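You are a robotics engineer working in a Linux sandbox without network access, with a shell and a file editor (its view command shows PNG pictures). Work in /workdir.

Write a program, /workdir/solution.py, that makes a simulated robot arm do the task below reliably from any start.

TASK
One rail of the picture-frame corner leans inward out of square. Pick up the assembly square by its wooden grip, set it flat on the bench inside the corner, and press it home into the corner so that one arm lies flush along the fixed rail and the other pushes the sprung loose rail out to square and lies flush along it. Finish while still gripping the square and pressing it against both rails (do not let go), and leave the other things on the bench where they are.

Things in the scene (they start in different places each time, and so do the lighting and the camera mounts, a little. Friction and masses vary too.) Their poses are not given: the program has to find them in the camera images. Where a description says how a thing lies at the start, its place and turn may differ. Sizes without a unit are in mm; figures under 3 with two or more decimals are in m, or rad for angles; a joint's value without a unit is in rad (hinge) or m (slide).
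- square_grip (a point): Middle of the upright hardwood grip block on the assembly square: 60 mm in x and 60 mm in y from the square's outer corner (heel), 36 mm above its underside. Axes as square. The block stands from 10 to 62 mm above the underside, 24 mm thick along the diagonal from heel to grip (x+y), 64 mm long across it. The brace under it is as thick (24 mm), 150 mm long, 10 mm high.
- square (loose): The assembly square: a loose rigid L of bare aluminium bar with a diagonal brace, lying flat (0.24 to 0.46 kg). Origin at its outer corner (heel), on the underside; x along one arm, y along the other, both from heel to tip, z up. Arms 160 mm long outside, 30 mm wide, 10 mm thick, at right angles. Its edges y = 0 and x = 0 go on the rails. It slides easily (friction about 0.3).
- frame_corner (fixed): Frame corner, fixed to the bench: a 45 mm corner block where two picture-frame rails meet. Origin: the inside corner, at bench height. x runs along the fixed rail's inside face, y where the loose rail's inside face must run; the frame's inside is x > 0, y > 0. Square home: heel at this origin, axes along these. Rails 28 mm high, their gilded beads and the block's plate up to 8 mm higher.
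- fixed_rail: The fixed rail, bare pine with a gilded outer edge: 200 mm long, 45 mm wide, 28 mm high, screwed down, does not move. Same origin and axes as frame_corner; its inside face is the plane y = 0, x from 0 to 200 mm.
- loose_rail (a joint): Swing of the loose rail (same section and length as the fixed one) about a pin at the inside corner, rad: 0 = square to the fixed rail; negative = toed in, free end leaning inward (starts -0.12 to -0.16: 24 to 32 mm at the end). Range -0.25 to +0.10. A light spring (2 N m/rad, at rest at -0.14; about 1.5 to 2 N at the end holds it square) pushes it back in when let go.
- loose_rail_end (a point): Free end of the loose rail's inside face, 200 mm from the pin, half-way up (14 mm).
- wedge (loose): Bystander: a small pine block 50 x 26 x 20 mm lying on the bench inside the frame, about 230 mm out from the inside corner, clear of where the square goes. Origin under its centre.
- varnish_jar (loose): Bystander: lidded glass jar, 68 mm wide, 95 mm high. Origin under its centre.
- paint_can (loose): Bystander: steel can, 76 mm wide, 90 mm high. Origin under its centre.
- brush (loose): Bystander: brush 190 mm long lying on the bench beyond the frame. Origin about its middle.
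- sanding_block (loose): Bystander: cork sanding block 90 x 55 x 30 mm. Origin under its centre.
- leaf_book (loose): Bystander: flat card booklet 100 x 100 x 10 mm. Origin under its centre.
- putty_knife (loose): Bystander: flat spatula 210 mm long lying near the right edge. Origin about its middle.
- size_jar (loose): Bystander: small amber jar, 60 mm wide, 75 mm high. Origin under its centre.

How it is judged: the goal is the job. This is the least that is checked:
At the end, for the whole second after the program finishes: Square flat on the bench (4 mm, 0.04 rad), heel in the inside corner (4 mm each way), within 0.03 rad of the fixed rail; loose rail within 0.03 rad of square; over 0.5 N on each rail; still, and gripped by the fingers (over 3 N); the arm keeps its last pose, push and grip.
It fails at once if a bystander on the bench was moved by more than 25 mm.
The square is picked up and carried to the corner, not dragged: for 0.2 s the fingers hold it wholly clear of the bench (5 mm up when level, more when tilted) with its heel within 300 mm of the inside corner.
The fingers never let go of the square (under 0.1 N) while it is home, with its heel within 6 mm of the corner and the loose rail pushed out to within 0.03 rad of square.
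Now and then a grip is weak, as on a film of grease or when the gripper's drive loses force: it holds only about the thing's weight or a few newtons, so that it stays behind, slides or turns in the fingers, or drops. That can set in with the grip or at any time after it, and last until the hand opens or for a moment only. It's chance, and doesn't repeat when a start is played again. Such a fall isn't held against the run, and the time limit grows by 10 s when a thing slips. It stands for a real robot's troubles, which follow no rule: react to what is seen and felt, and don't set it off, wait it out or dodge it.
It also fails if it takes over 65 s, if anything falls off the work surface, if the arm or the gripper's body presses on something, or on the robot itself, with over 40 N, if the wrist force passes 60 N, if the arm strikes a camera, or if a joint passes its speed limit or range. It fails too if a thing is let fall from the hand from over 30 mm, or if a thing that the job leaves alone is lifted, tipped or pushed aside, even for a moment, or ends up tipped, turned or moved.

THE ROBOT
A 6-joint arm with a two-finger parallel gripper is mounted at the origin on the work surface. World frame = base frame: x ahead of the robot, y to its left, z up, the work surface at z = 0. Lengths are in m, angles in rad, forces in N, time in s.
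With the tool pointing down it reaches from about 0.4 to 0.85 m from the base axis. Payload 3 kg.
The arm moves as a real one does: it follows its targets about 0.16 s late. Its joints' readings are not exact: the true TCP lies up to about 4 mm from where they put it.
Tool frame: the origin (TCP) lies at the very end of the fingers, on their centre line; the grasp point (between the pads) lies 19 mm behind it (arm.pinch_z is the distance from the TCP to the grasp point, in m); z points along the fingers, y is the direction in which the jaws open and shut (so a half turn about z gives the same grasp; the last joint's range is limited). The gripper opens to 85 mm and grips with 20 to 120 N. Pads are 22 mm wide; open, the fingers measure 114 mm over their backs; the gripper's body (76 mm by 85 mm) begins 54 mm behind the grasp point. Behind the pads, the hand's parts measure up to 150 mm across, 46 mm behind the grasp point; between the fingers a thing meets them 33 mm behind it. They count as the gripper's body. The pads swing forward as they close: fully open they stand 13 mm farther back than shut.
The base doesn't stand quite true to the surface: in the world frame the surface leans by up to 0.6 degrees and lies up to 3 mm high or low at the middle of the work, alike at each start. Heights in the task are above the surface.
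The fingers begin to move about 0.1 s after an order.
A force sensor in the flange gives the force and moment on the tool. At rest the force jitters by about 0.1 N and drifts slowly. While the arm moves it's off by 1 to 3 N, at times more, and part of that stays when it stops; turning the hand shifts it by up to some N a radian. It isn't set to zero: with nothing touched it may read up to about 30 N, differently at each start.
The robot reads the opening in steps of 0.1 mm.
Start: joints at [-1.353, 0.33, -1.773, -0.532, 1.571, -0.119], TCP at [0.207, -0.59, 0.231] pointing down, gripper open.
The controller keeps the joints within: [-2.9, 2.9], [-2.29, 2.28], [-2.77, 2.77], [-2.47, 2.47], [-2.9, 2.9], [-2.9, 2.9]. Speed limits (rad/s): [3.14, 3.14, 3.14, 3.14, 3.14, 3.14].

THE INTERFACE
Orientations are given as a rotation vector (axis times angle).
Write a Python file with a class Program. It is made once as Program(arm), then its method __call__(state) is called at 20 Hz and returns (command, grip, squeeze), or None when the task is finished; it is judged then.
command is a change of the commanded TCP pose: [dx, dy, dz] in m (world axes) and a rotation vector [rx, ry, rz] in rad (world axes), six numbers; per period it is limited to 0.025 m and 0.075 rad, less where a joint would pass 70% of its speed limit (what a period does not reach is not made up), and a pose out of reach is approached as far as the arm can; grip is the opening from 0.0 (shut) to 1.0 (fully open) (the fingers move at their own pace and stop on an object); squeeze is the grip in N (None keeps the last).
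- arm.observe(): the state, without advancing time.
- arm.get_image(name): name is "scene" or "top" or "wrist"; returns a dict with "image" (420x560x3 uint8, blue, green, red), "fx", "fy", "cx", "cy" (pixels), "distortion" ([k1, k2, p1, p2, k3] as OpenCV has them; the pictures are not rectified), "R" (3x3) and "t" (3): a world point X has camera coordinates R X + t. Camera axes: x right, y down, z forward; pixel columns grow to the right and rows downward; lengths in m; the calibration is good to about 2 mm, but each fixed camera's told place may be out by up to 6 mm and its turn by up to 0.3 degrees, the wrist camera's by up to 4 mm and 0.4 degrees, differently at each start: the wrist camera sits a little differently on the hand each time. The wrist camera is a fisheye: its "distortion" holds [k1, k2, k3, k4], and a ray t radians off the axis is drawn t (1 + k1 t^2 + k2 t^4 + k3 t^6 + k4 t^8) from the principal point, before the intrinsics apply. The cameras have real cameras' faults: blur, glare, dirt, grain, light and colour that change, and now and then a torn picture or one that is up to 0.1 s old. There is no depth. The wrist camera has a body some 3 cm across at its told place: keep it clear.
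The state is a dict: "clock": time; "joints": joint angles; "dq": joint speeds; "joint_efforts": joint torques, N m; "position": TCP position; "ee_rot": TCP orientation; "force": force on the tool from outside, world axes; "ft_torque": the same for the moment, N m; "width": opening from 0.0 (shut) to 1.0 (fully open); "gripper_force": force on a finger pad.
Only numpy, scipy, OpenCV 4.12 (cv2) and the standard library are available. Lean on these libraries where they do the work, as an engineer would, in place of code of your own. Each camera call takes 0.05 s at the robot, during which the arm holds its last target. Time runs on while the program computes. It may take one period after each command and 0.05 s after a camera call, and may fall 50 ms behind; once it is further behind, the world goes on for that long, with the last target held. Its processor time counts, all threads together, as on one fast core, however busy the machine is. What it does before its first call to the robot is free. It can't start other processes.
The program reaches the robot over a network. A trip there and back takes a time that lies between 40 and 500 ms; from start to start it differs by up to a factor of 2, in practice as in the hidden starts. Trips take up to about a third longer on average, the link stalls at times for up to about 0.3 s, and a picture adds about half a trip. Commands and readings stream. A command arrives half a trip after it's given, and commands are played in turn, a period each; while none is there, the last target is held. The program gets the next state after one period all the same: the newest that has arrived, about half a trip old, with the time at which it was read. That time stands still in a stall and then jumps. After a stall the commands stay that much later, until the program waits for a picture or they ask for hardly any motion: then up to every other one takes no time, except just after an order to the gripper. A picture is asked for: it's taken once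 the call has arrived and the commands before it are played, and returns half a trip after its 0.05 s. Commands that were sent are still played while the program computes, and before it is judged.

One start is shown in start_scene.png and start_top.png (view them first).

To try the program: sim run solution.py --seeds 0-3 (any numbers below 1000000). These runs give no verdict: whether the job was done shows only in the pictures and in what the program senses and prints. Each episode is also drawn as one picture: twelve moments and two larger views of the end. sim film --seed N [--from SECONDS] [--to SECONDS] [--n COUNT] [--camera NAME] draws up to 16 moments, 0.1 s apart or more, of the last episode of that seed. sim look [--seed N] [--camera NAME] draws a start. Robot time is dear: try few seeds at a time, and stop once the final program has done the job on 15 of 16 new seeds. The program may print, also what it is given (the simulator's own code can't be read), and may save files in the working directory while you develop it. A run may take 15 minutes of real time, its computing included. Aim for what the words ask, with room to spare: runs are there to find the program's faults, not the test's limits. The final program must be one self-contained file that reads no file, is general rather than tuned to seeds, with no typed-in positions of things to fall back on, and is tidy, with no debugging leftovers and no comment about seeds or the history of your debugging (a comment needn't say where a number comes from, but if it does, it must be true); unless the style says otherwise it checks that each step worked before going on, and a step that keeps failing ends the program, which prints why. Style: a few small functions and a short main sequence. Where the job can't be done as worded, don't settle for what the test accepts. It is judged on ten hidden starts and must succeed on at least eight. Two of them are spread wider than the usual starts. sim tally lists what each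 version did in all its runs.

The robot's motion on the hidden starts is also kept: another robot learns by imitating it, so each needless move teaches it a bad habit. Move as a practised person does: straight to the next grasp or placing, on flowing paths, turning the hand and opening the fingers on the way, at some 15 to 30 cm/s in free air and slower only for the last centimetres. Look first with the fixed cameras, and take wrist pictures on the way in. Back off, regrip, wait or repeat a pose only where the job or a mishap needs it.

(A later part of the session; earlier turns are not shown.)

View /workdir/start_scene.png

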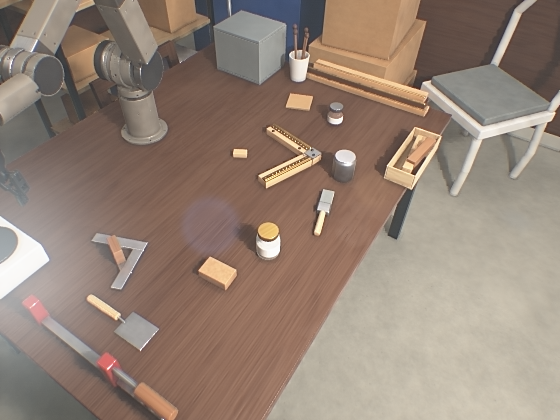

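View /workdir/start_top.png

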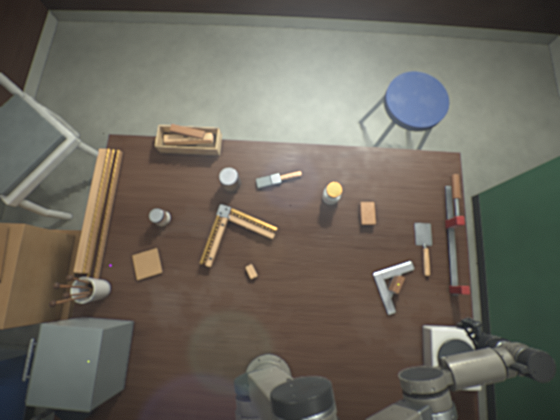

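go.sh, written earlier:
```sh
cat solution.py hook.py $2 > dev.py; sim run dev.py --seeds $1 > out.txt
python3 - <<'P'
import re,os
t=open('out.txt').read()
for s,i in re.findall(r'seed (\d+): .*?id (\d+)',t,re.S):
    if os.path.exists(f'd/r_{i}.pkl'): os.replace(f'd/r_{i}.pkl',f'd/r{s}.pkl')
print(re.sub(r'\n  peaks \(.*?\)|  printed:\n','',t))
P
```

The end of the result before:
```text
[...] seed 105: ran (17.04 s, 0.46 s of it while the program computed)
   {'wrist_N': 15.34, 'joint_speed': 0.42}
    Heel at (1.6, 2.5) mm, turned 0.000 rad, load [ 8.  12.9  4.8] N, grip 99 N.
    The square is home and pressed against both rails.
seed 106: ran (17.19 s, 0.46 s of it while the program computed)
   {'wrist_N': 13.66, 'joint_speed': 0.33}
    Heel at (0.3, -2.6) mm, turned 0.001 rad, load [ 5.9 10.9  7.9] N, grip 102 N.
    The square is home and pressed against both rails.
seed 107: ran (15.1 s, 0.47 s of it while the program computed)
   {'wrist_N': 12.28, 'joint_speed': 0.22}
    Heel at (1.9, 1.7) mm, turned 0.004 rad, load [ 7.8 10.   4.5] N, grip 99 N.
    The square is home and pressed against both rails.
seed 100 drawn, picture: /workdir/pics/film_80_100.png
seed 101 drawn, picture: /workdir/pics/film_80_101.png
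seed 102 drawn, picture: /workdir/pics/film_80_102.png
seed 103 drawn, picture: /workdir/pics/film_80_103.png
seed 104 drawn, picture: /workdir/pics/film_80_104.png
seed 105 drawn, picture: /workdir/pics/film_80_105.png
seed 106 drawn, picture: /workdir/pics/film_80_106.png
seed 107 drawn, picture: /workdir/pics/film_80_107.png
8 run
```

```bash
cd /workdir; cat > ends.py <<'E'
import cv2,sys,numpy as np
ims=[cv2.imread(f) for f in sys.argv[1:]]
o=[np.hstack([m[675:,:600],cv2.resize(m[800:1025,750:950],None,fx=2,fy=2,interpolation=cv2.INTER_CUBIC)]) for m in ims]
cv2.imwrite('a.png',np.vstack([np.hstack(o[i:i+2]) for i in range(0,len(o),2)]))
E
python3 ends.py pics/film_80_10*.png; sim film --seed 106 --from 4.5 --to 12 --n 12 --camera wrist
```

View /workdir/a.png

```text
picture: /workdir/pics/part_0_106.png
```

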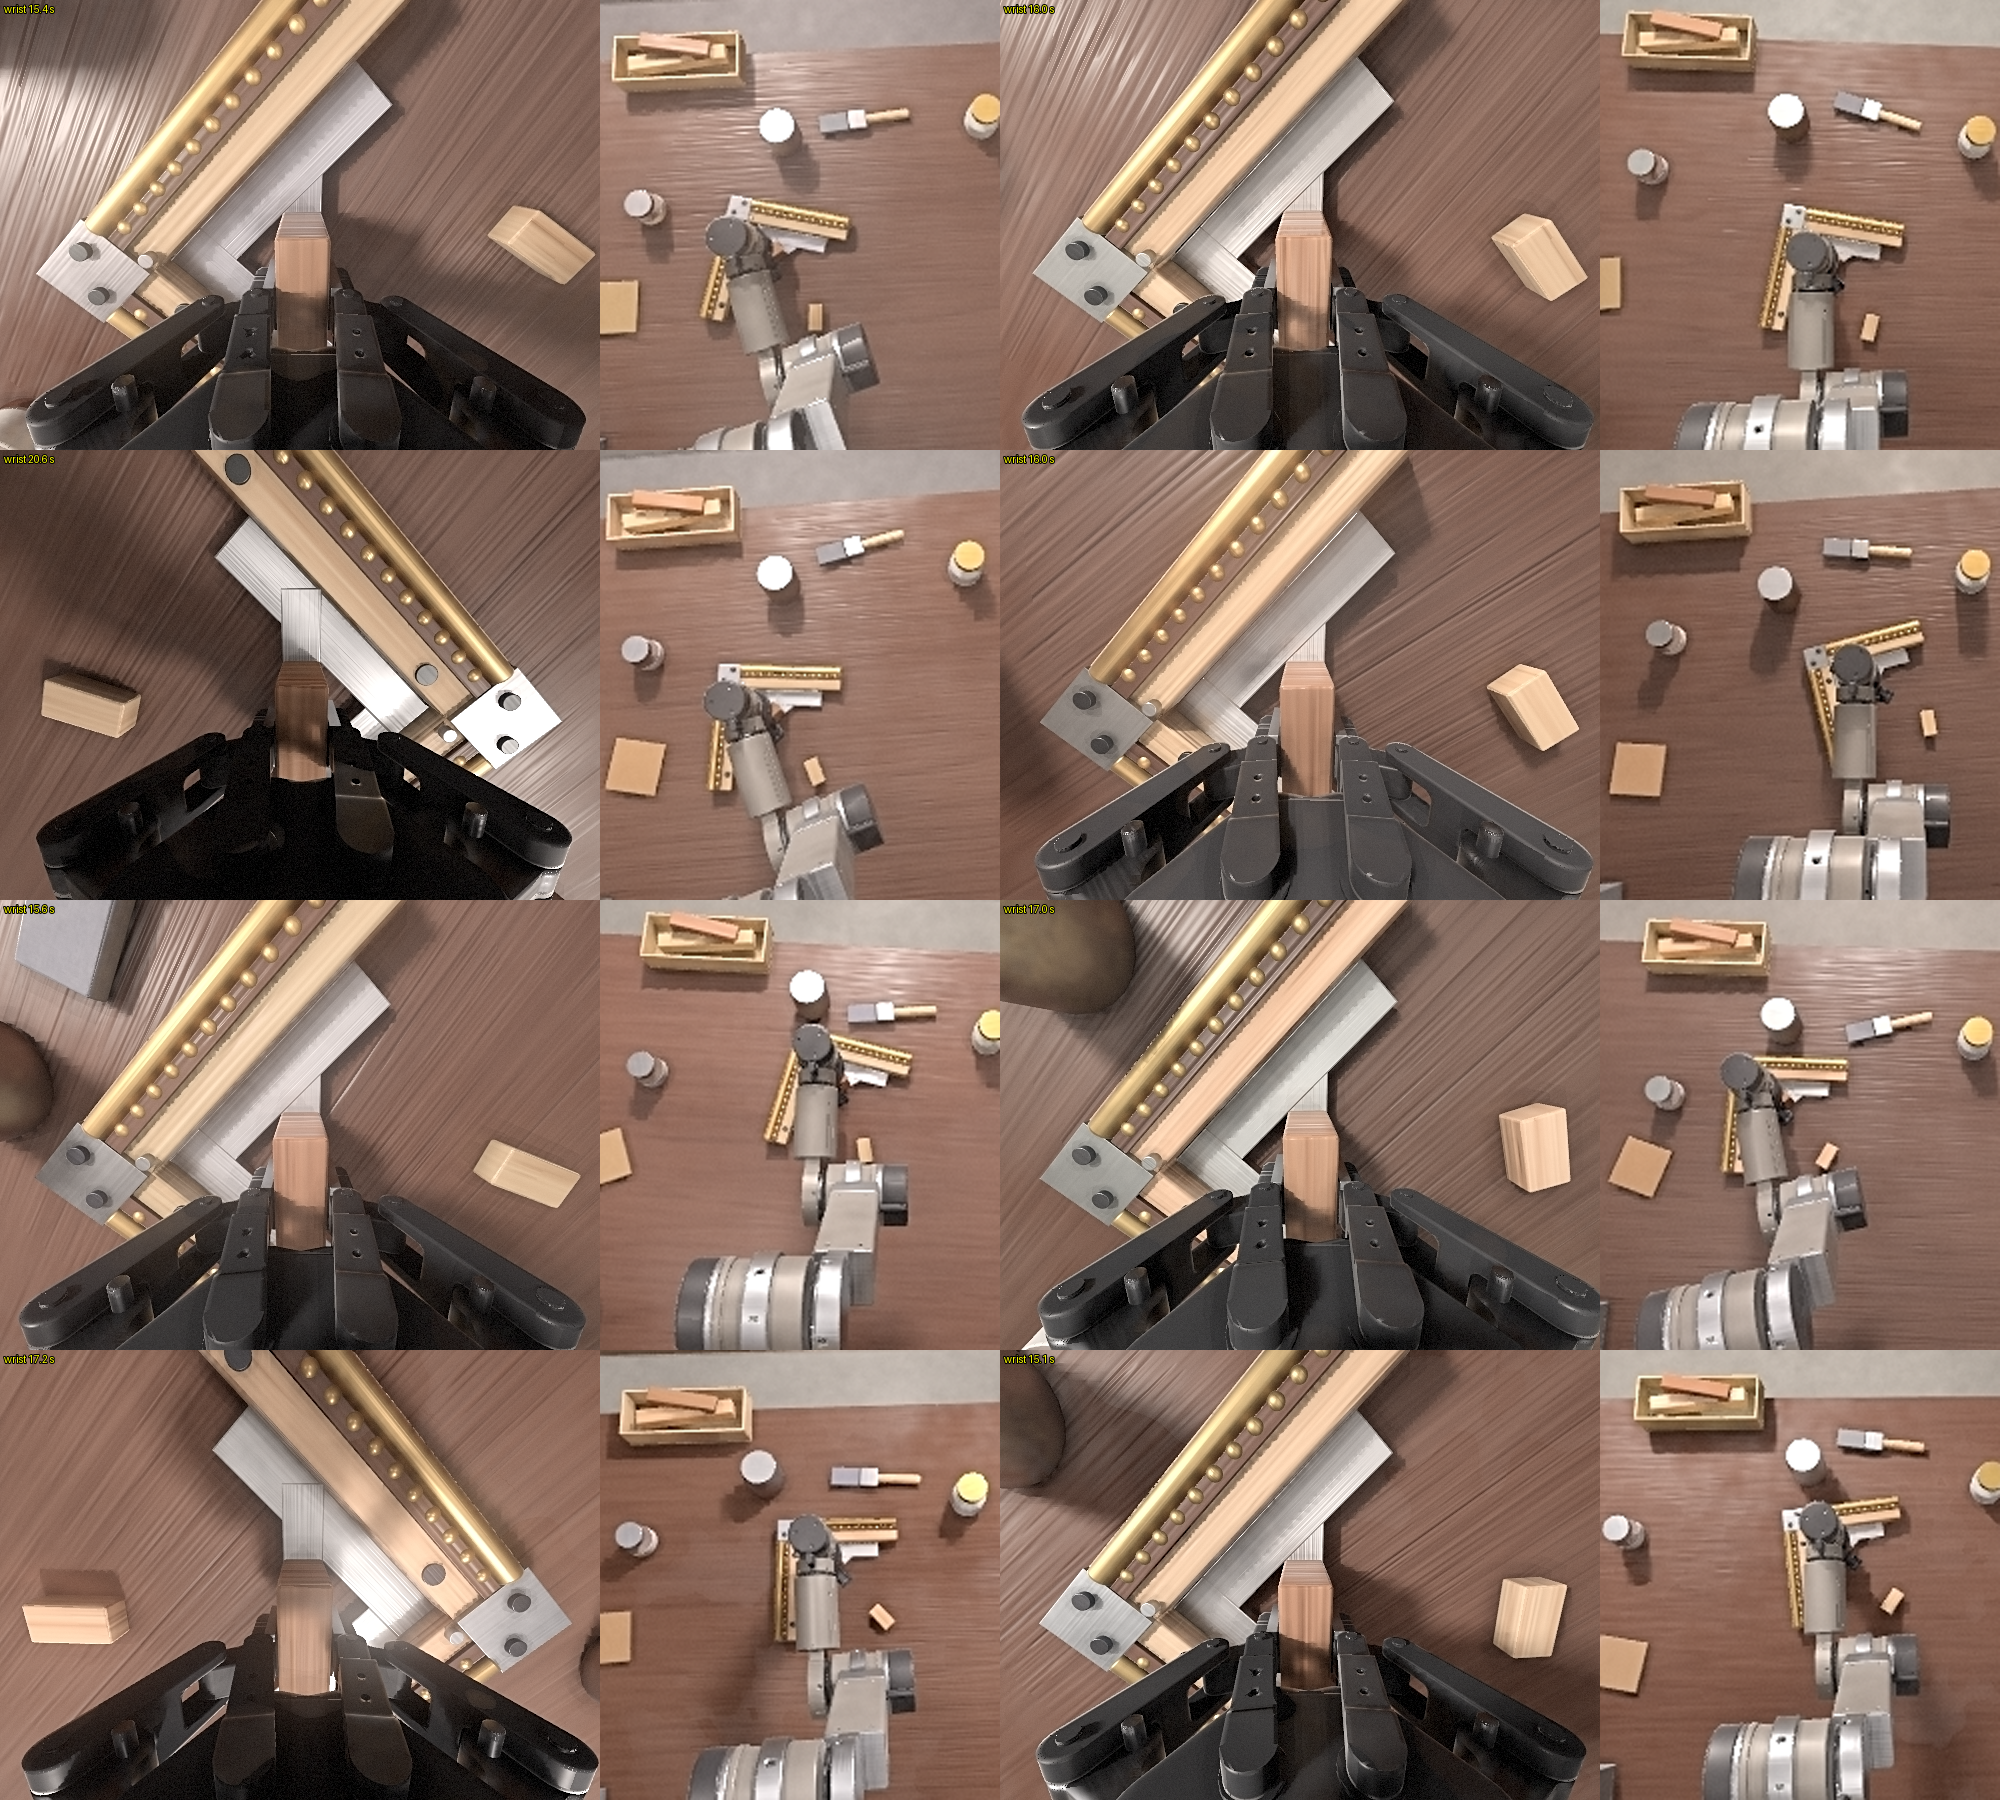

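```bash
cd /workdir; sim run solution.py --seeds 108-115 | sed 's/peaks (.*)://' | grep -v printed | tee o2.txt; python3 ends.py $(grep -o '/workdir/pics/.*png' o2.txt)
```

View /workdir/a.png

```text
seed 108: ran (16.26 s, 0.42 s of it while the program computed)
   {'wrist_N': 13.77, 'joint_speed': 0.28}
    Heel at (0.4, 1.6) mm, turned 0.001 rad, load [ 7.2 11.9  5.1] N, grip 99 N.
    The square is home and pressed against both rails.
seed 109: ran (17.3 s, 0.42 s of it while the program computed)
   {'wrist_N': 18.41, 'joint_speed': 0.48}
    Heel at (-0.6, 0.7) mm, turned -0.012 rad, load [ 2.  18.6  7.7] N, grip 99 N.
    The square is home and pressed against both rails.
seed 110: ran (24.44 s, 0.42 s of it while the program computed)
   {'wrist_N': 17.05, 'joint_speed': 0.32}
    Attempt 1 failed: the square did not come down flat, at the height it was gripped at.
    Heel at (1.0, 1.6) mm, turned 0.001 rad, load [ 9.3 14.4  7.7] N, grip 100 N.
    The square is home and pressed against both rails.
seed 111: ran (16.67 s, 0.42 s of it while the program computed)
   {'wrist_N': 17.34, 'joint_speed': 0.26}
    Heel at (0.5, 1.9) mm, turned -0.000 rad, load [ 9.1 12.7  5.1] N, grip 99 N.
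    The square is home and pressed against both rails.
seed 112: ran (15.67 s, 0.5 s of it while the program computed)
   {'wrist_N': 18.88, 'joint_speed': 0.27}
    Heel at (1.2, 2.3) mm, turned 0.002 rad, load [ 9.4 13.6  9.4] N, grip 100 N.
    The square is home and pressed against both rails.
seed 113: ran (16.73 s, 0.44 s of it while the program computed)
   {'wrist_N': 15.35, 'joint_speed': 0.35}
    Heel at (0.8, 1.6) mm, turned -0.001 rad, load [ 8.2 12.1  7.5] N, grip 101 N.
    The square is home and pressed against both rails.
seed 114: ran (15.47 s, 0.5 s of it while the program computed)
   {'wrist_N': 11.87, 'joint_speed': 0.19}
    Heel at (0.1, 2.3) mm, turned -0.008 rad, load [6.8 9.6 5. ] N, grip 99 N.
    The square is home and pressed against both rails.
seed 115: ran (16.14 s, 0.45 s of it while the program computed)
   {'wrist_N': 15.19, 'joint_speed': 0.56}
    Heel at (1.5, 1.3) mm, turned 0.002 rad, load [ 8.6 11.3  4.7] N, grip 99 N.
    The square is home and pressed against both rails.
seed 108 drawn, picture: /workdir/pics/film_88_108.png
seed 109 drawn, picture: /workdir/pics/film_88_109.png
seed 110 drawn, picture: /workdir/pics/film_88_110.png
seed 111 drawn, picture: /workdir/pics/film_88_111.png
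seed 112 drawn, picture: /workdir/pics/film_88_112.png
seed 113 drawn, picture: /workdir/pics/film_88_113.png
seed 114 drawn, picture: /workdir/pics/film_88_114.png
seed 115 drawn, picture: /workdir/pics/film_88_115.png
8 run
```

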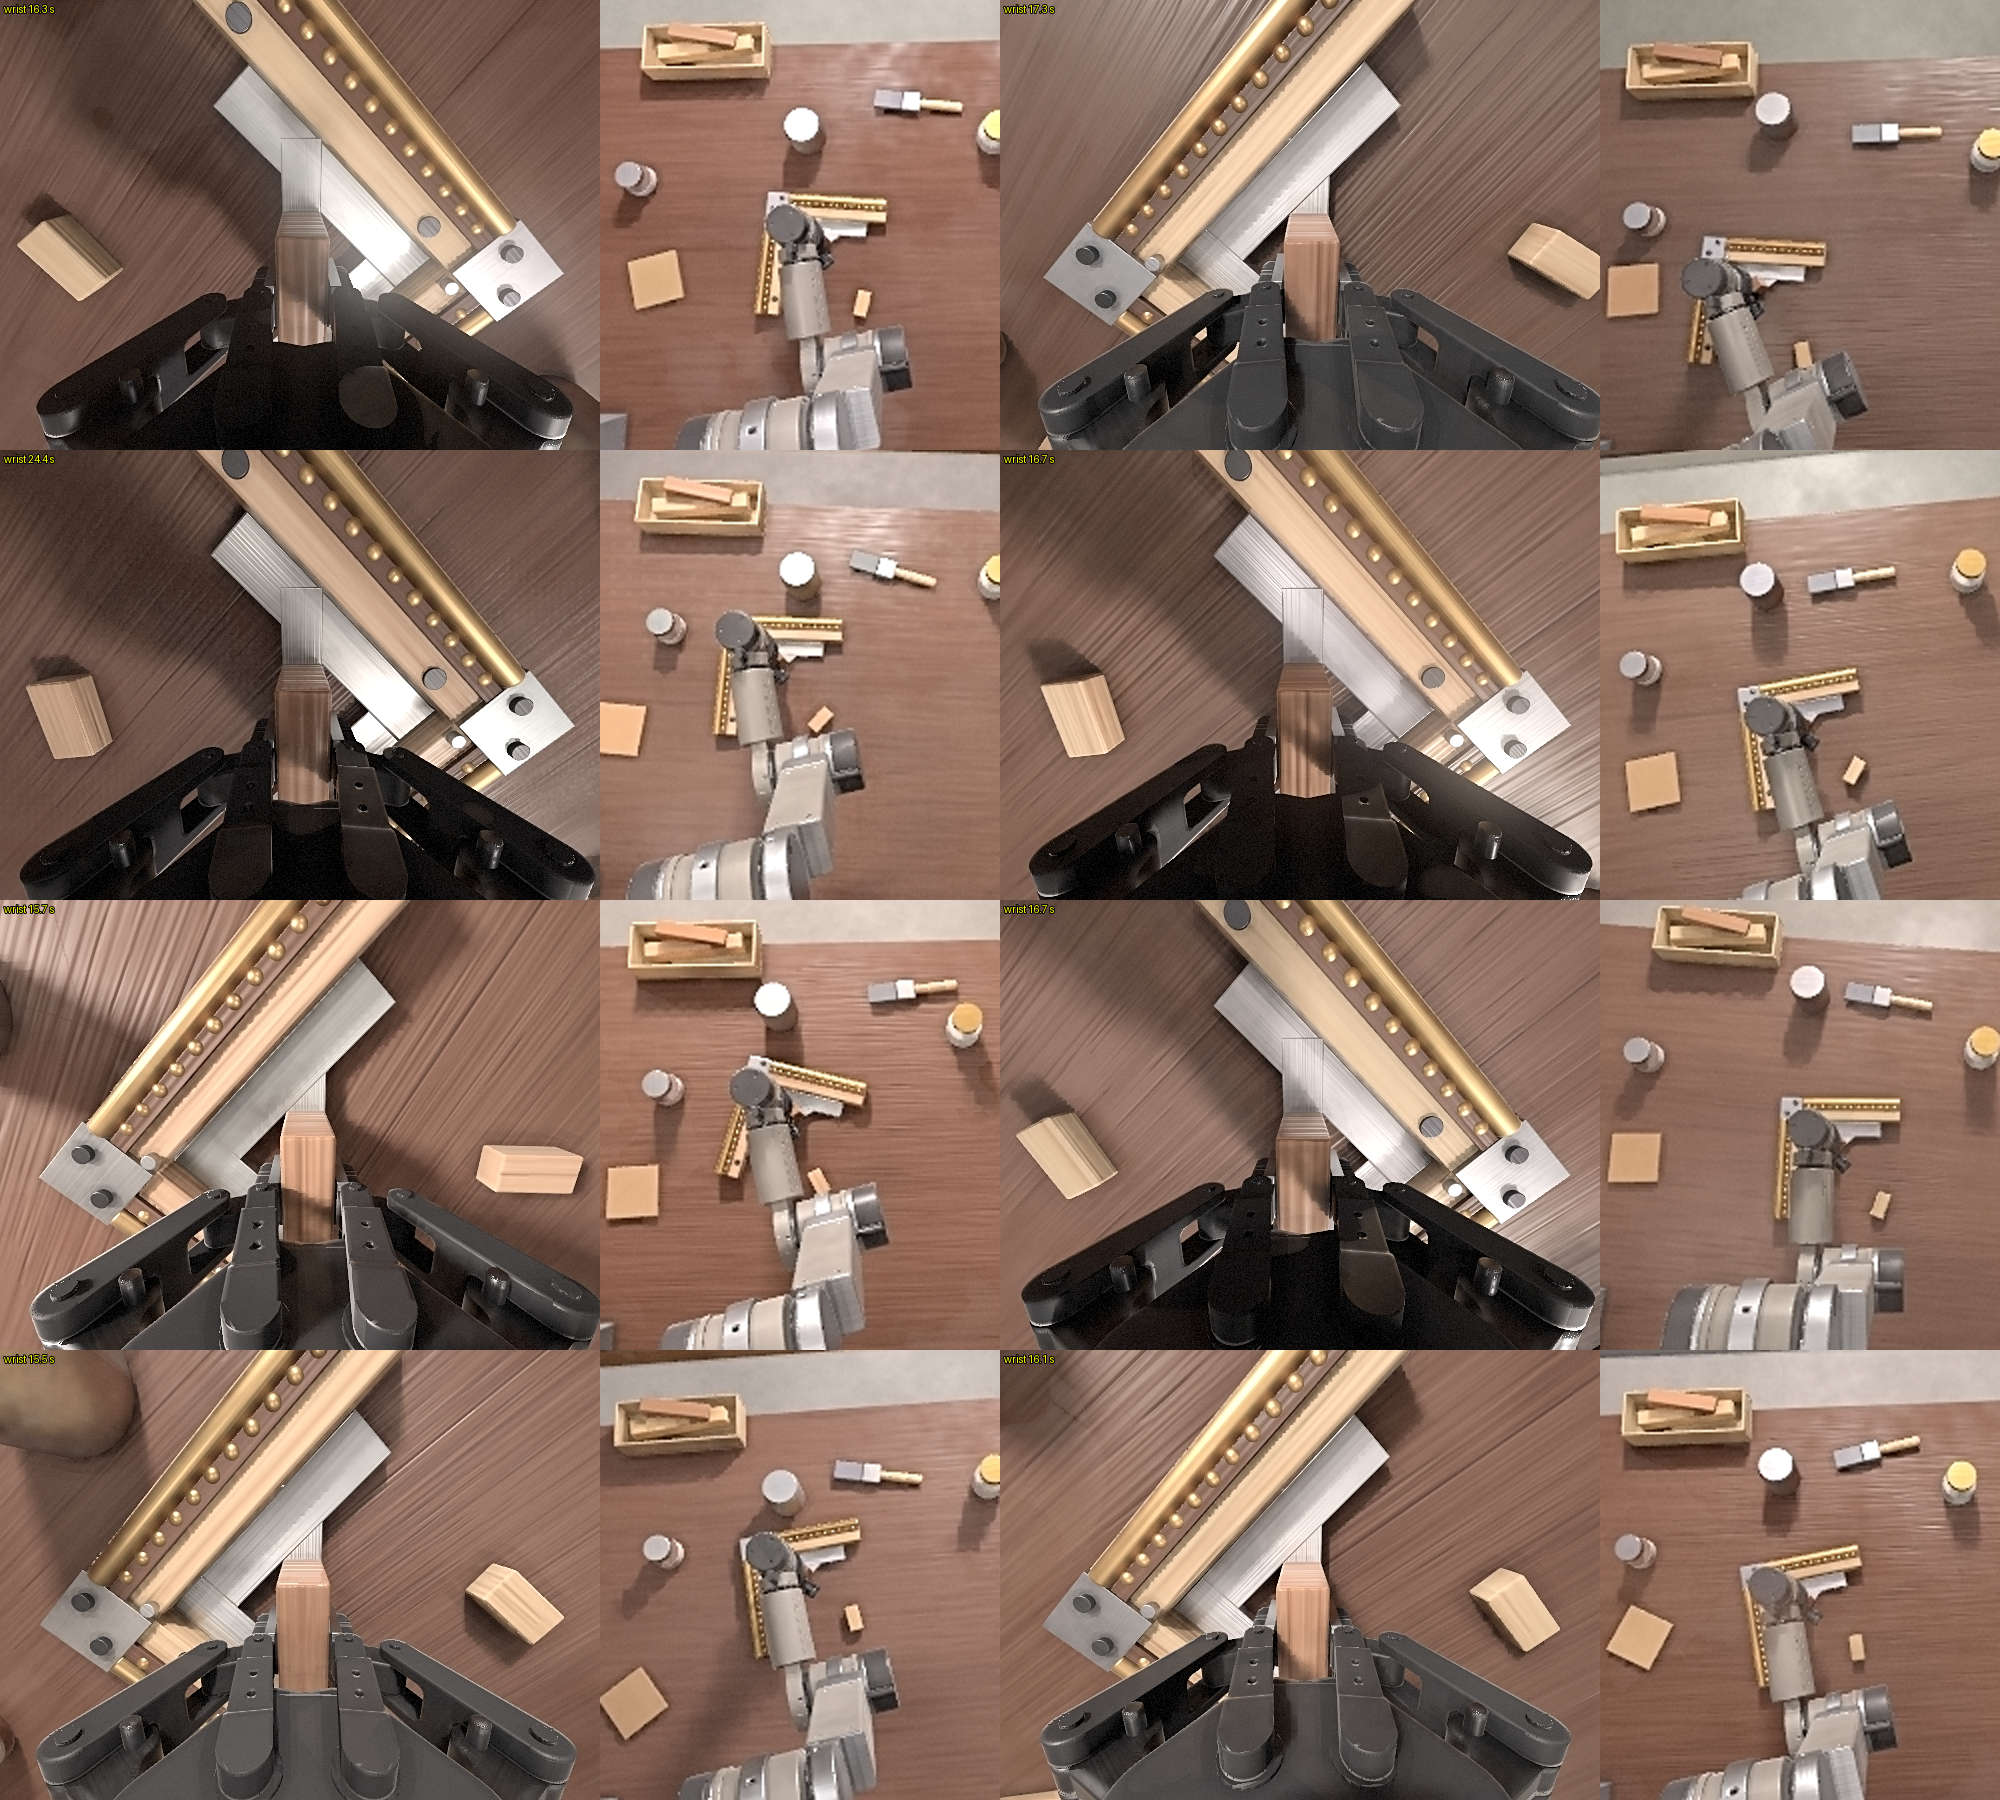

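```bash
cd /workdir; f=$(sim film --seed 110 --from 5 --to 16 --n 12 --camera wrist | grep -o '/workdir.*png'); cp $f b.png; sim tally; grep -n -i "seed\|pickle\|open(\|debug" solution.py; wc -l solution.py; mkdir -p dev; mv e[0-9]*.py ed.py t[0-9]*.py v.py vis.py probe.py grab.py hook.py inj.py dev.py dr.py pl.py ends.py go.sh out.txt o2.txt d dev/
```

View /workdir/b.png

```text
versions 1-4: 14 runs
version 5, dev.py: 5 runs, on seeds 0-4; peak wrist force 53 N, highest fall 0 mm, largest shift of a thing to be left alone 0 mm
version 6, dev.py: 8 runs, on seeds 0-7; peak wrist force 37 N, highest fall 0 mm, largest shift of a thing to be left alone 0 mm
version 7, dev.py: 8 runs, on seeds 0-7; peak wrist force 60 N, highest fall 1 mm, largest shift of a thing to be left alone 0 mm
version 8, dev.py: 8 runs, on seeds 0-7; peak wrist force 24 N, highest fall 0 mm, largest shift of a thing to be left alone 0 mm
version 9, dev.py: 6 runs, on seeds 10-15; peak wrist force 23 N, highest fall 97 mm, largest shift of a thing to be left alone 2 mm
version 10, dev.py: 8 runs, on seeds 20-27; peak wrist force 60 N, highest fall 2 mm, largest shift of a thing to be left alone 0 mm
version 11, dev.py: 8 runs, on seeds 20-22,28-32; peak wrist force 33 N, highest fall 10 mm, largest shift of a thing to be left alone 0 mm
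version 12, dev.py: 1 runs, on seeds 28; peak wrist force 18 N, highest fall 0 mm, largest shift of a thing to be left alone 0 mm
version 13, dev.py: 4 runs, on seeds 40-43; peak wrist force 61 N, highest fall 62 mm, largest shift of a thing to be left alone 4 mm
version 14, dev.py: 1 runs, on seeds 41; peak wrist force 16 N, highest fall 41 mm, largest shift of a thing to be left alone 4 mm
version 15, dev.py: 1 runs, on seeds 41; peak wrist force 15 N, highest fall 41 mm, largest shift of a thing to be left alone 4 mm
version 16, solution.py as it stands: 16 runs, on seeds 100-115; peak wrist force 37 N, highest fall 0 mm, largest shift of a thing to be left alone 0 mm
508 solution.py
```

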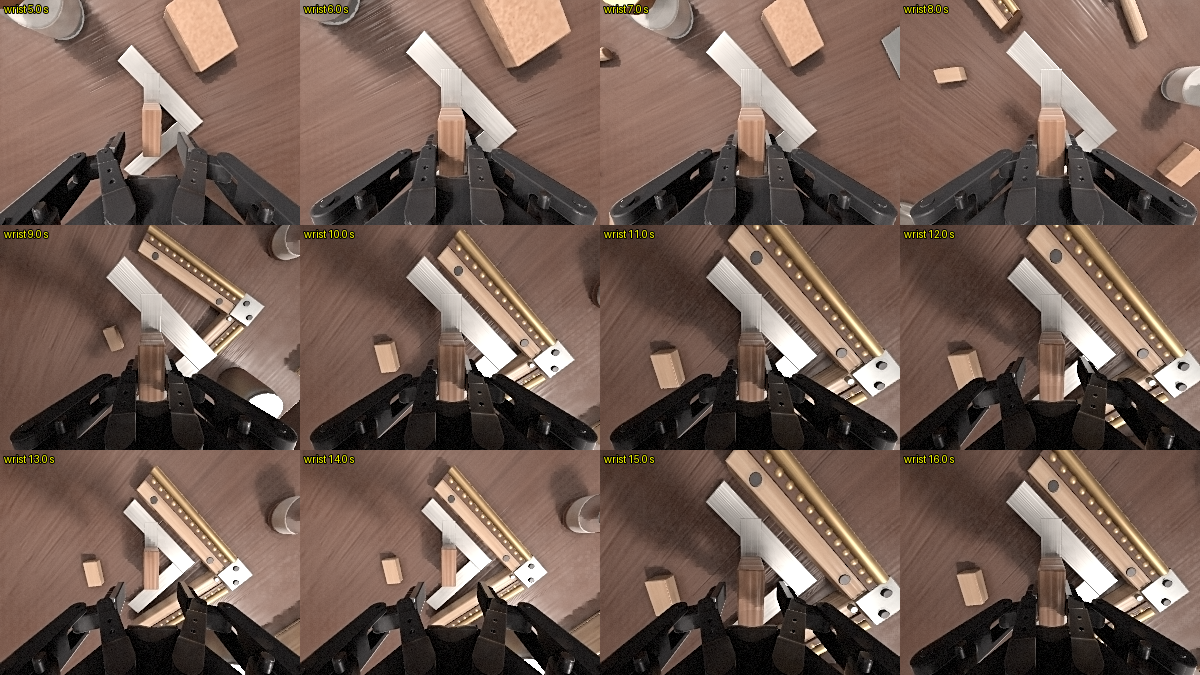

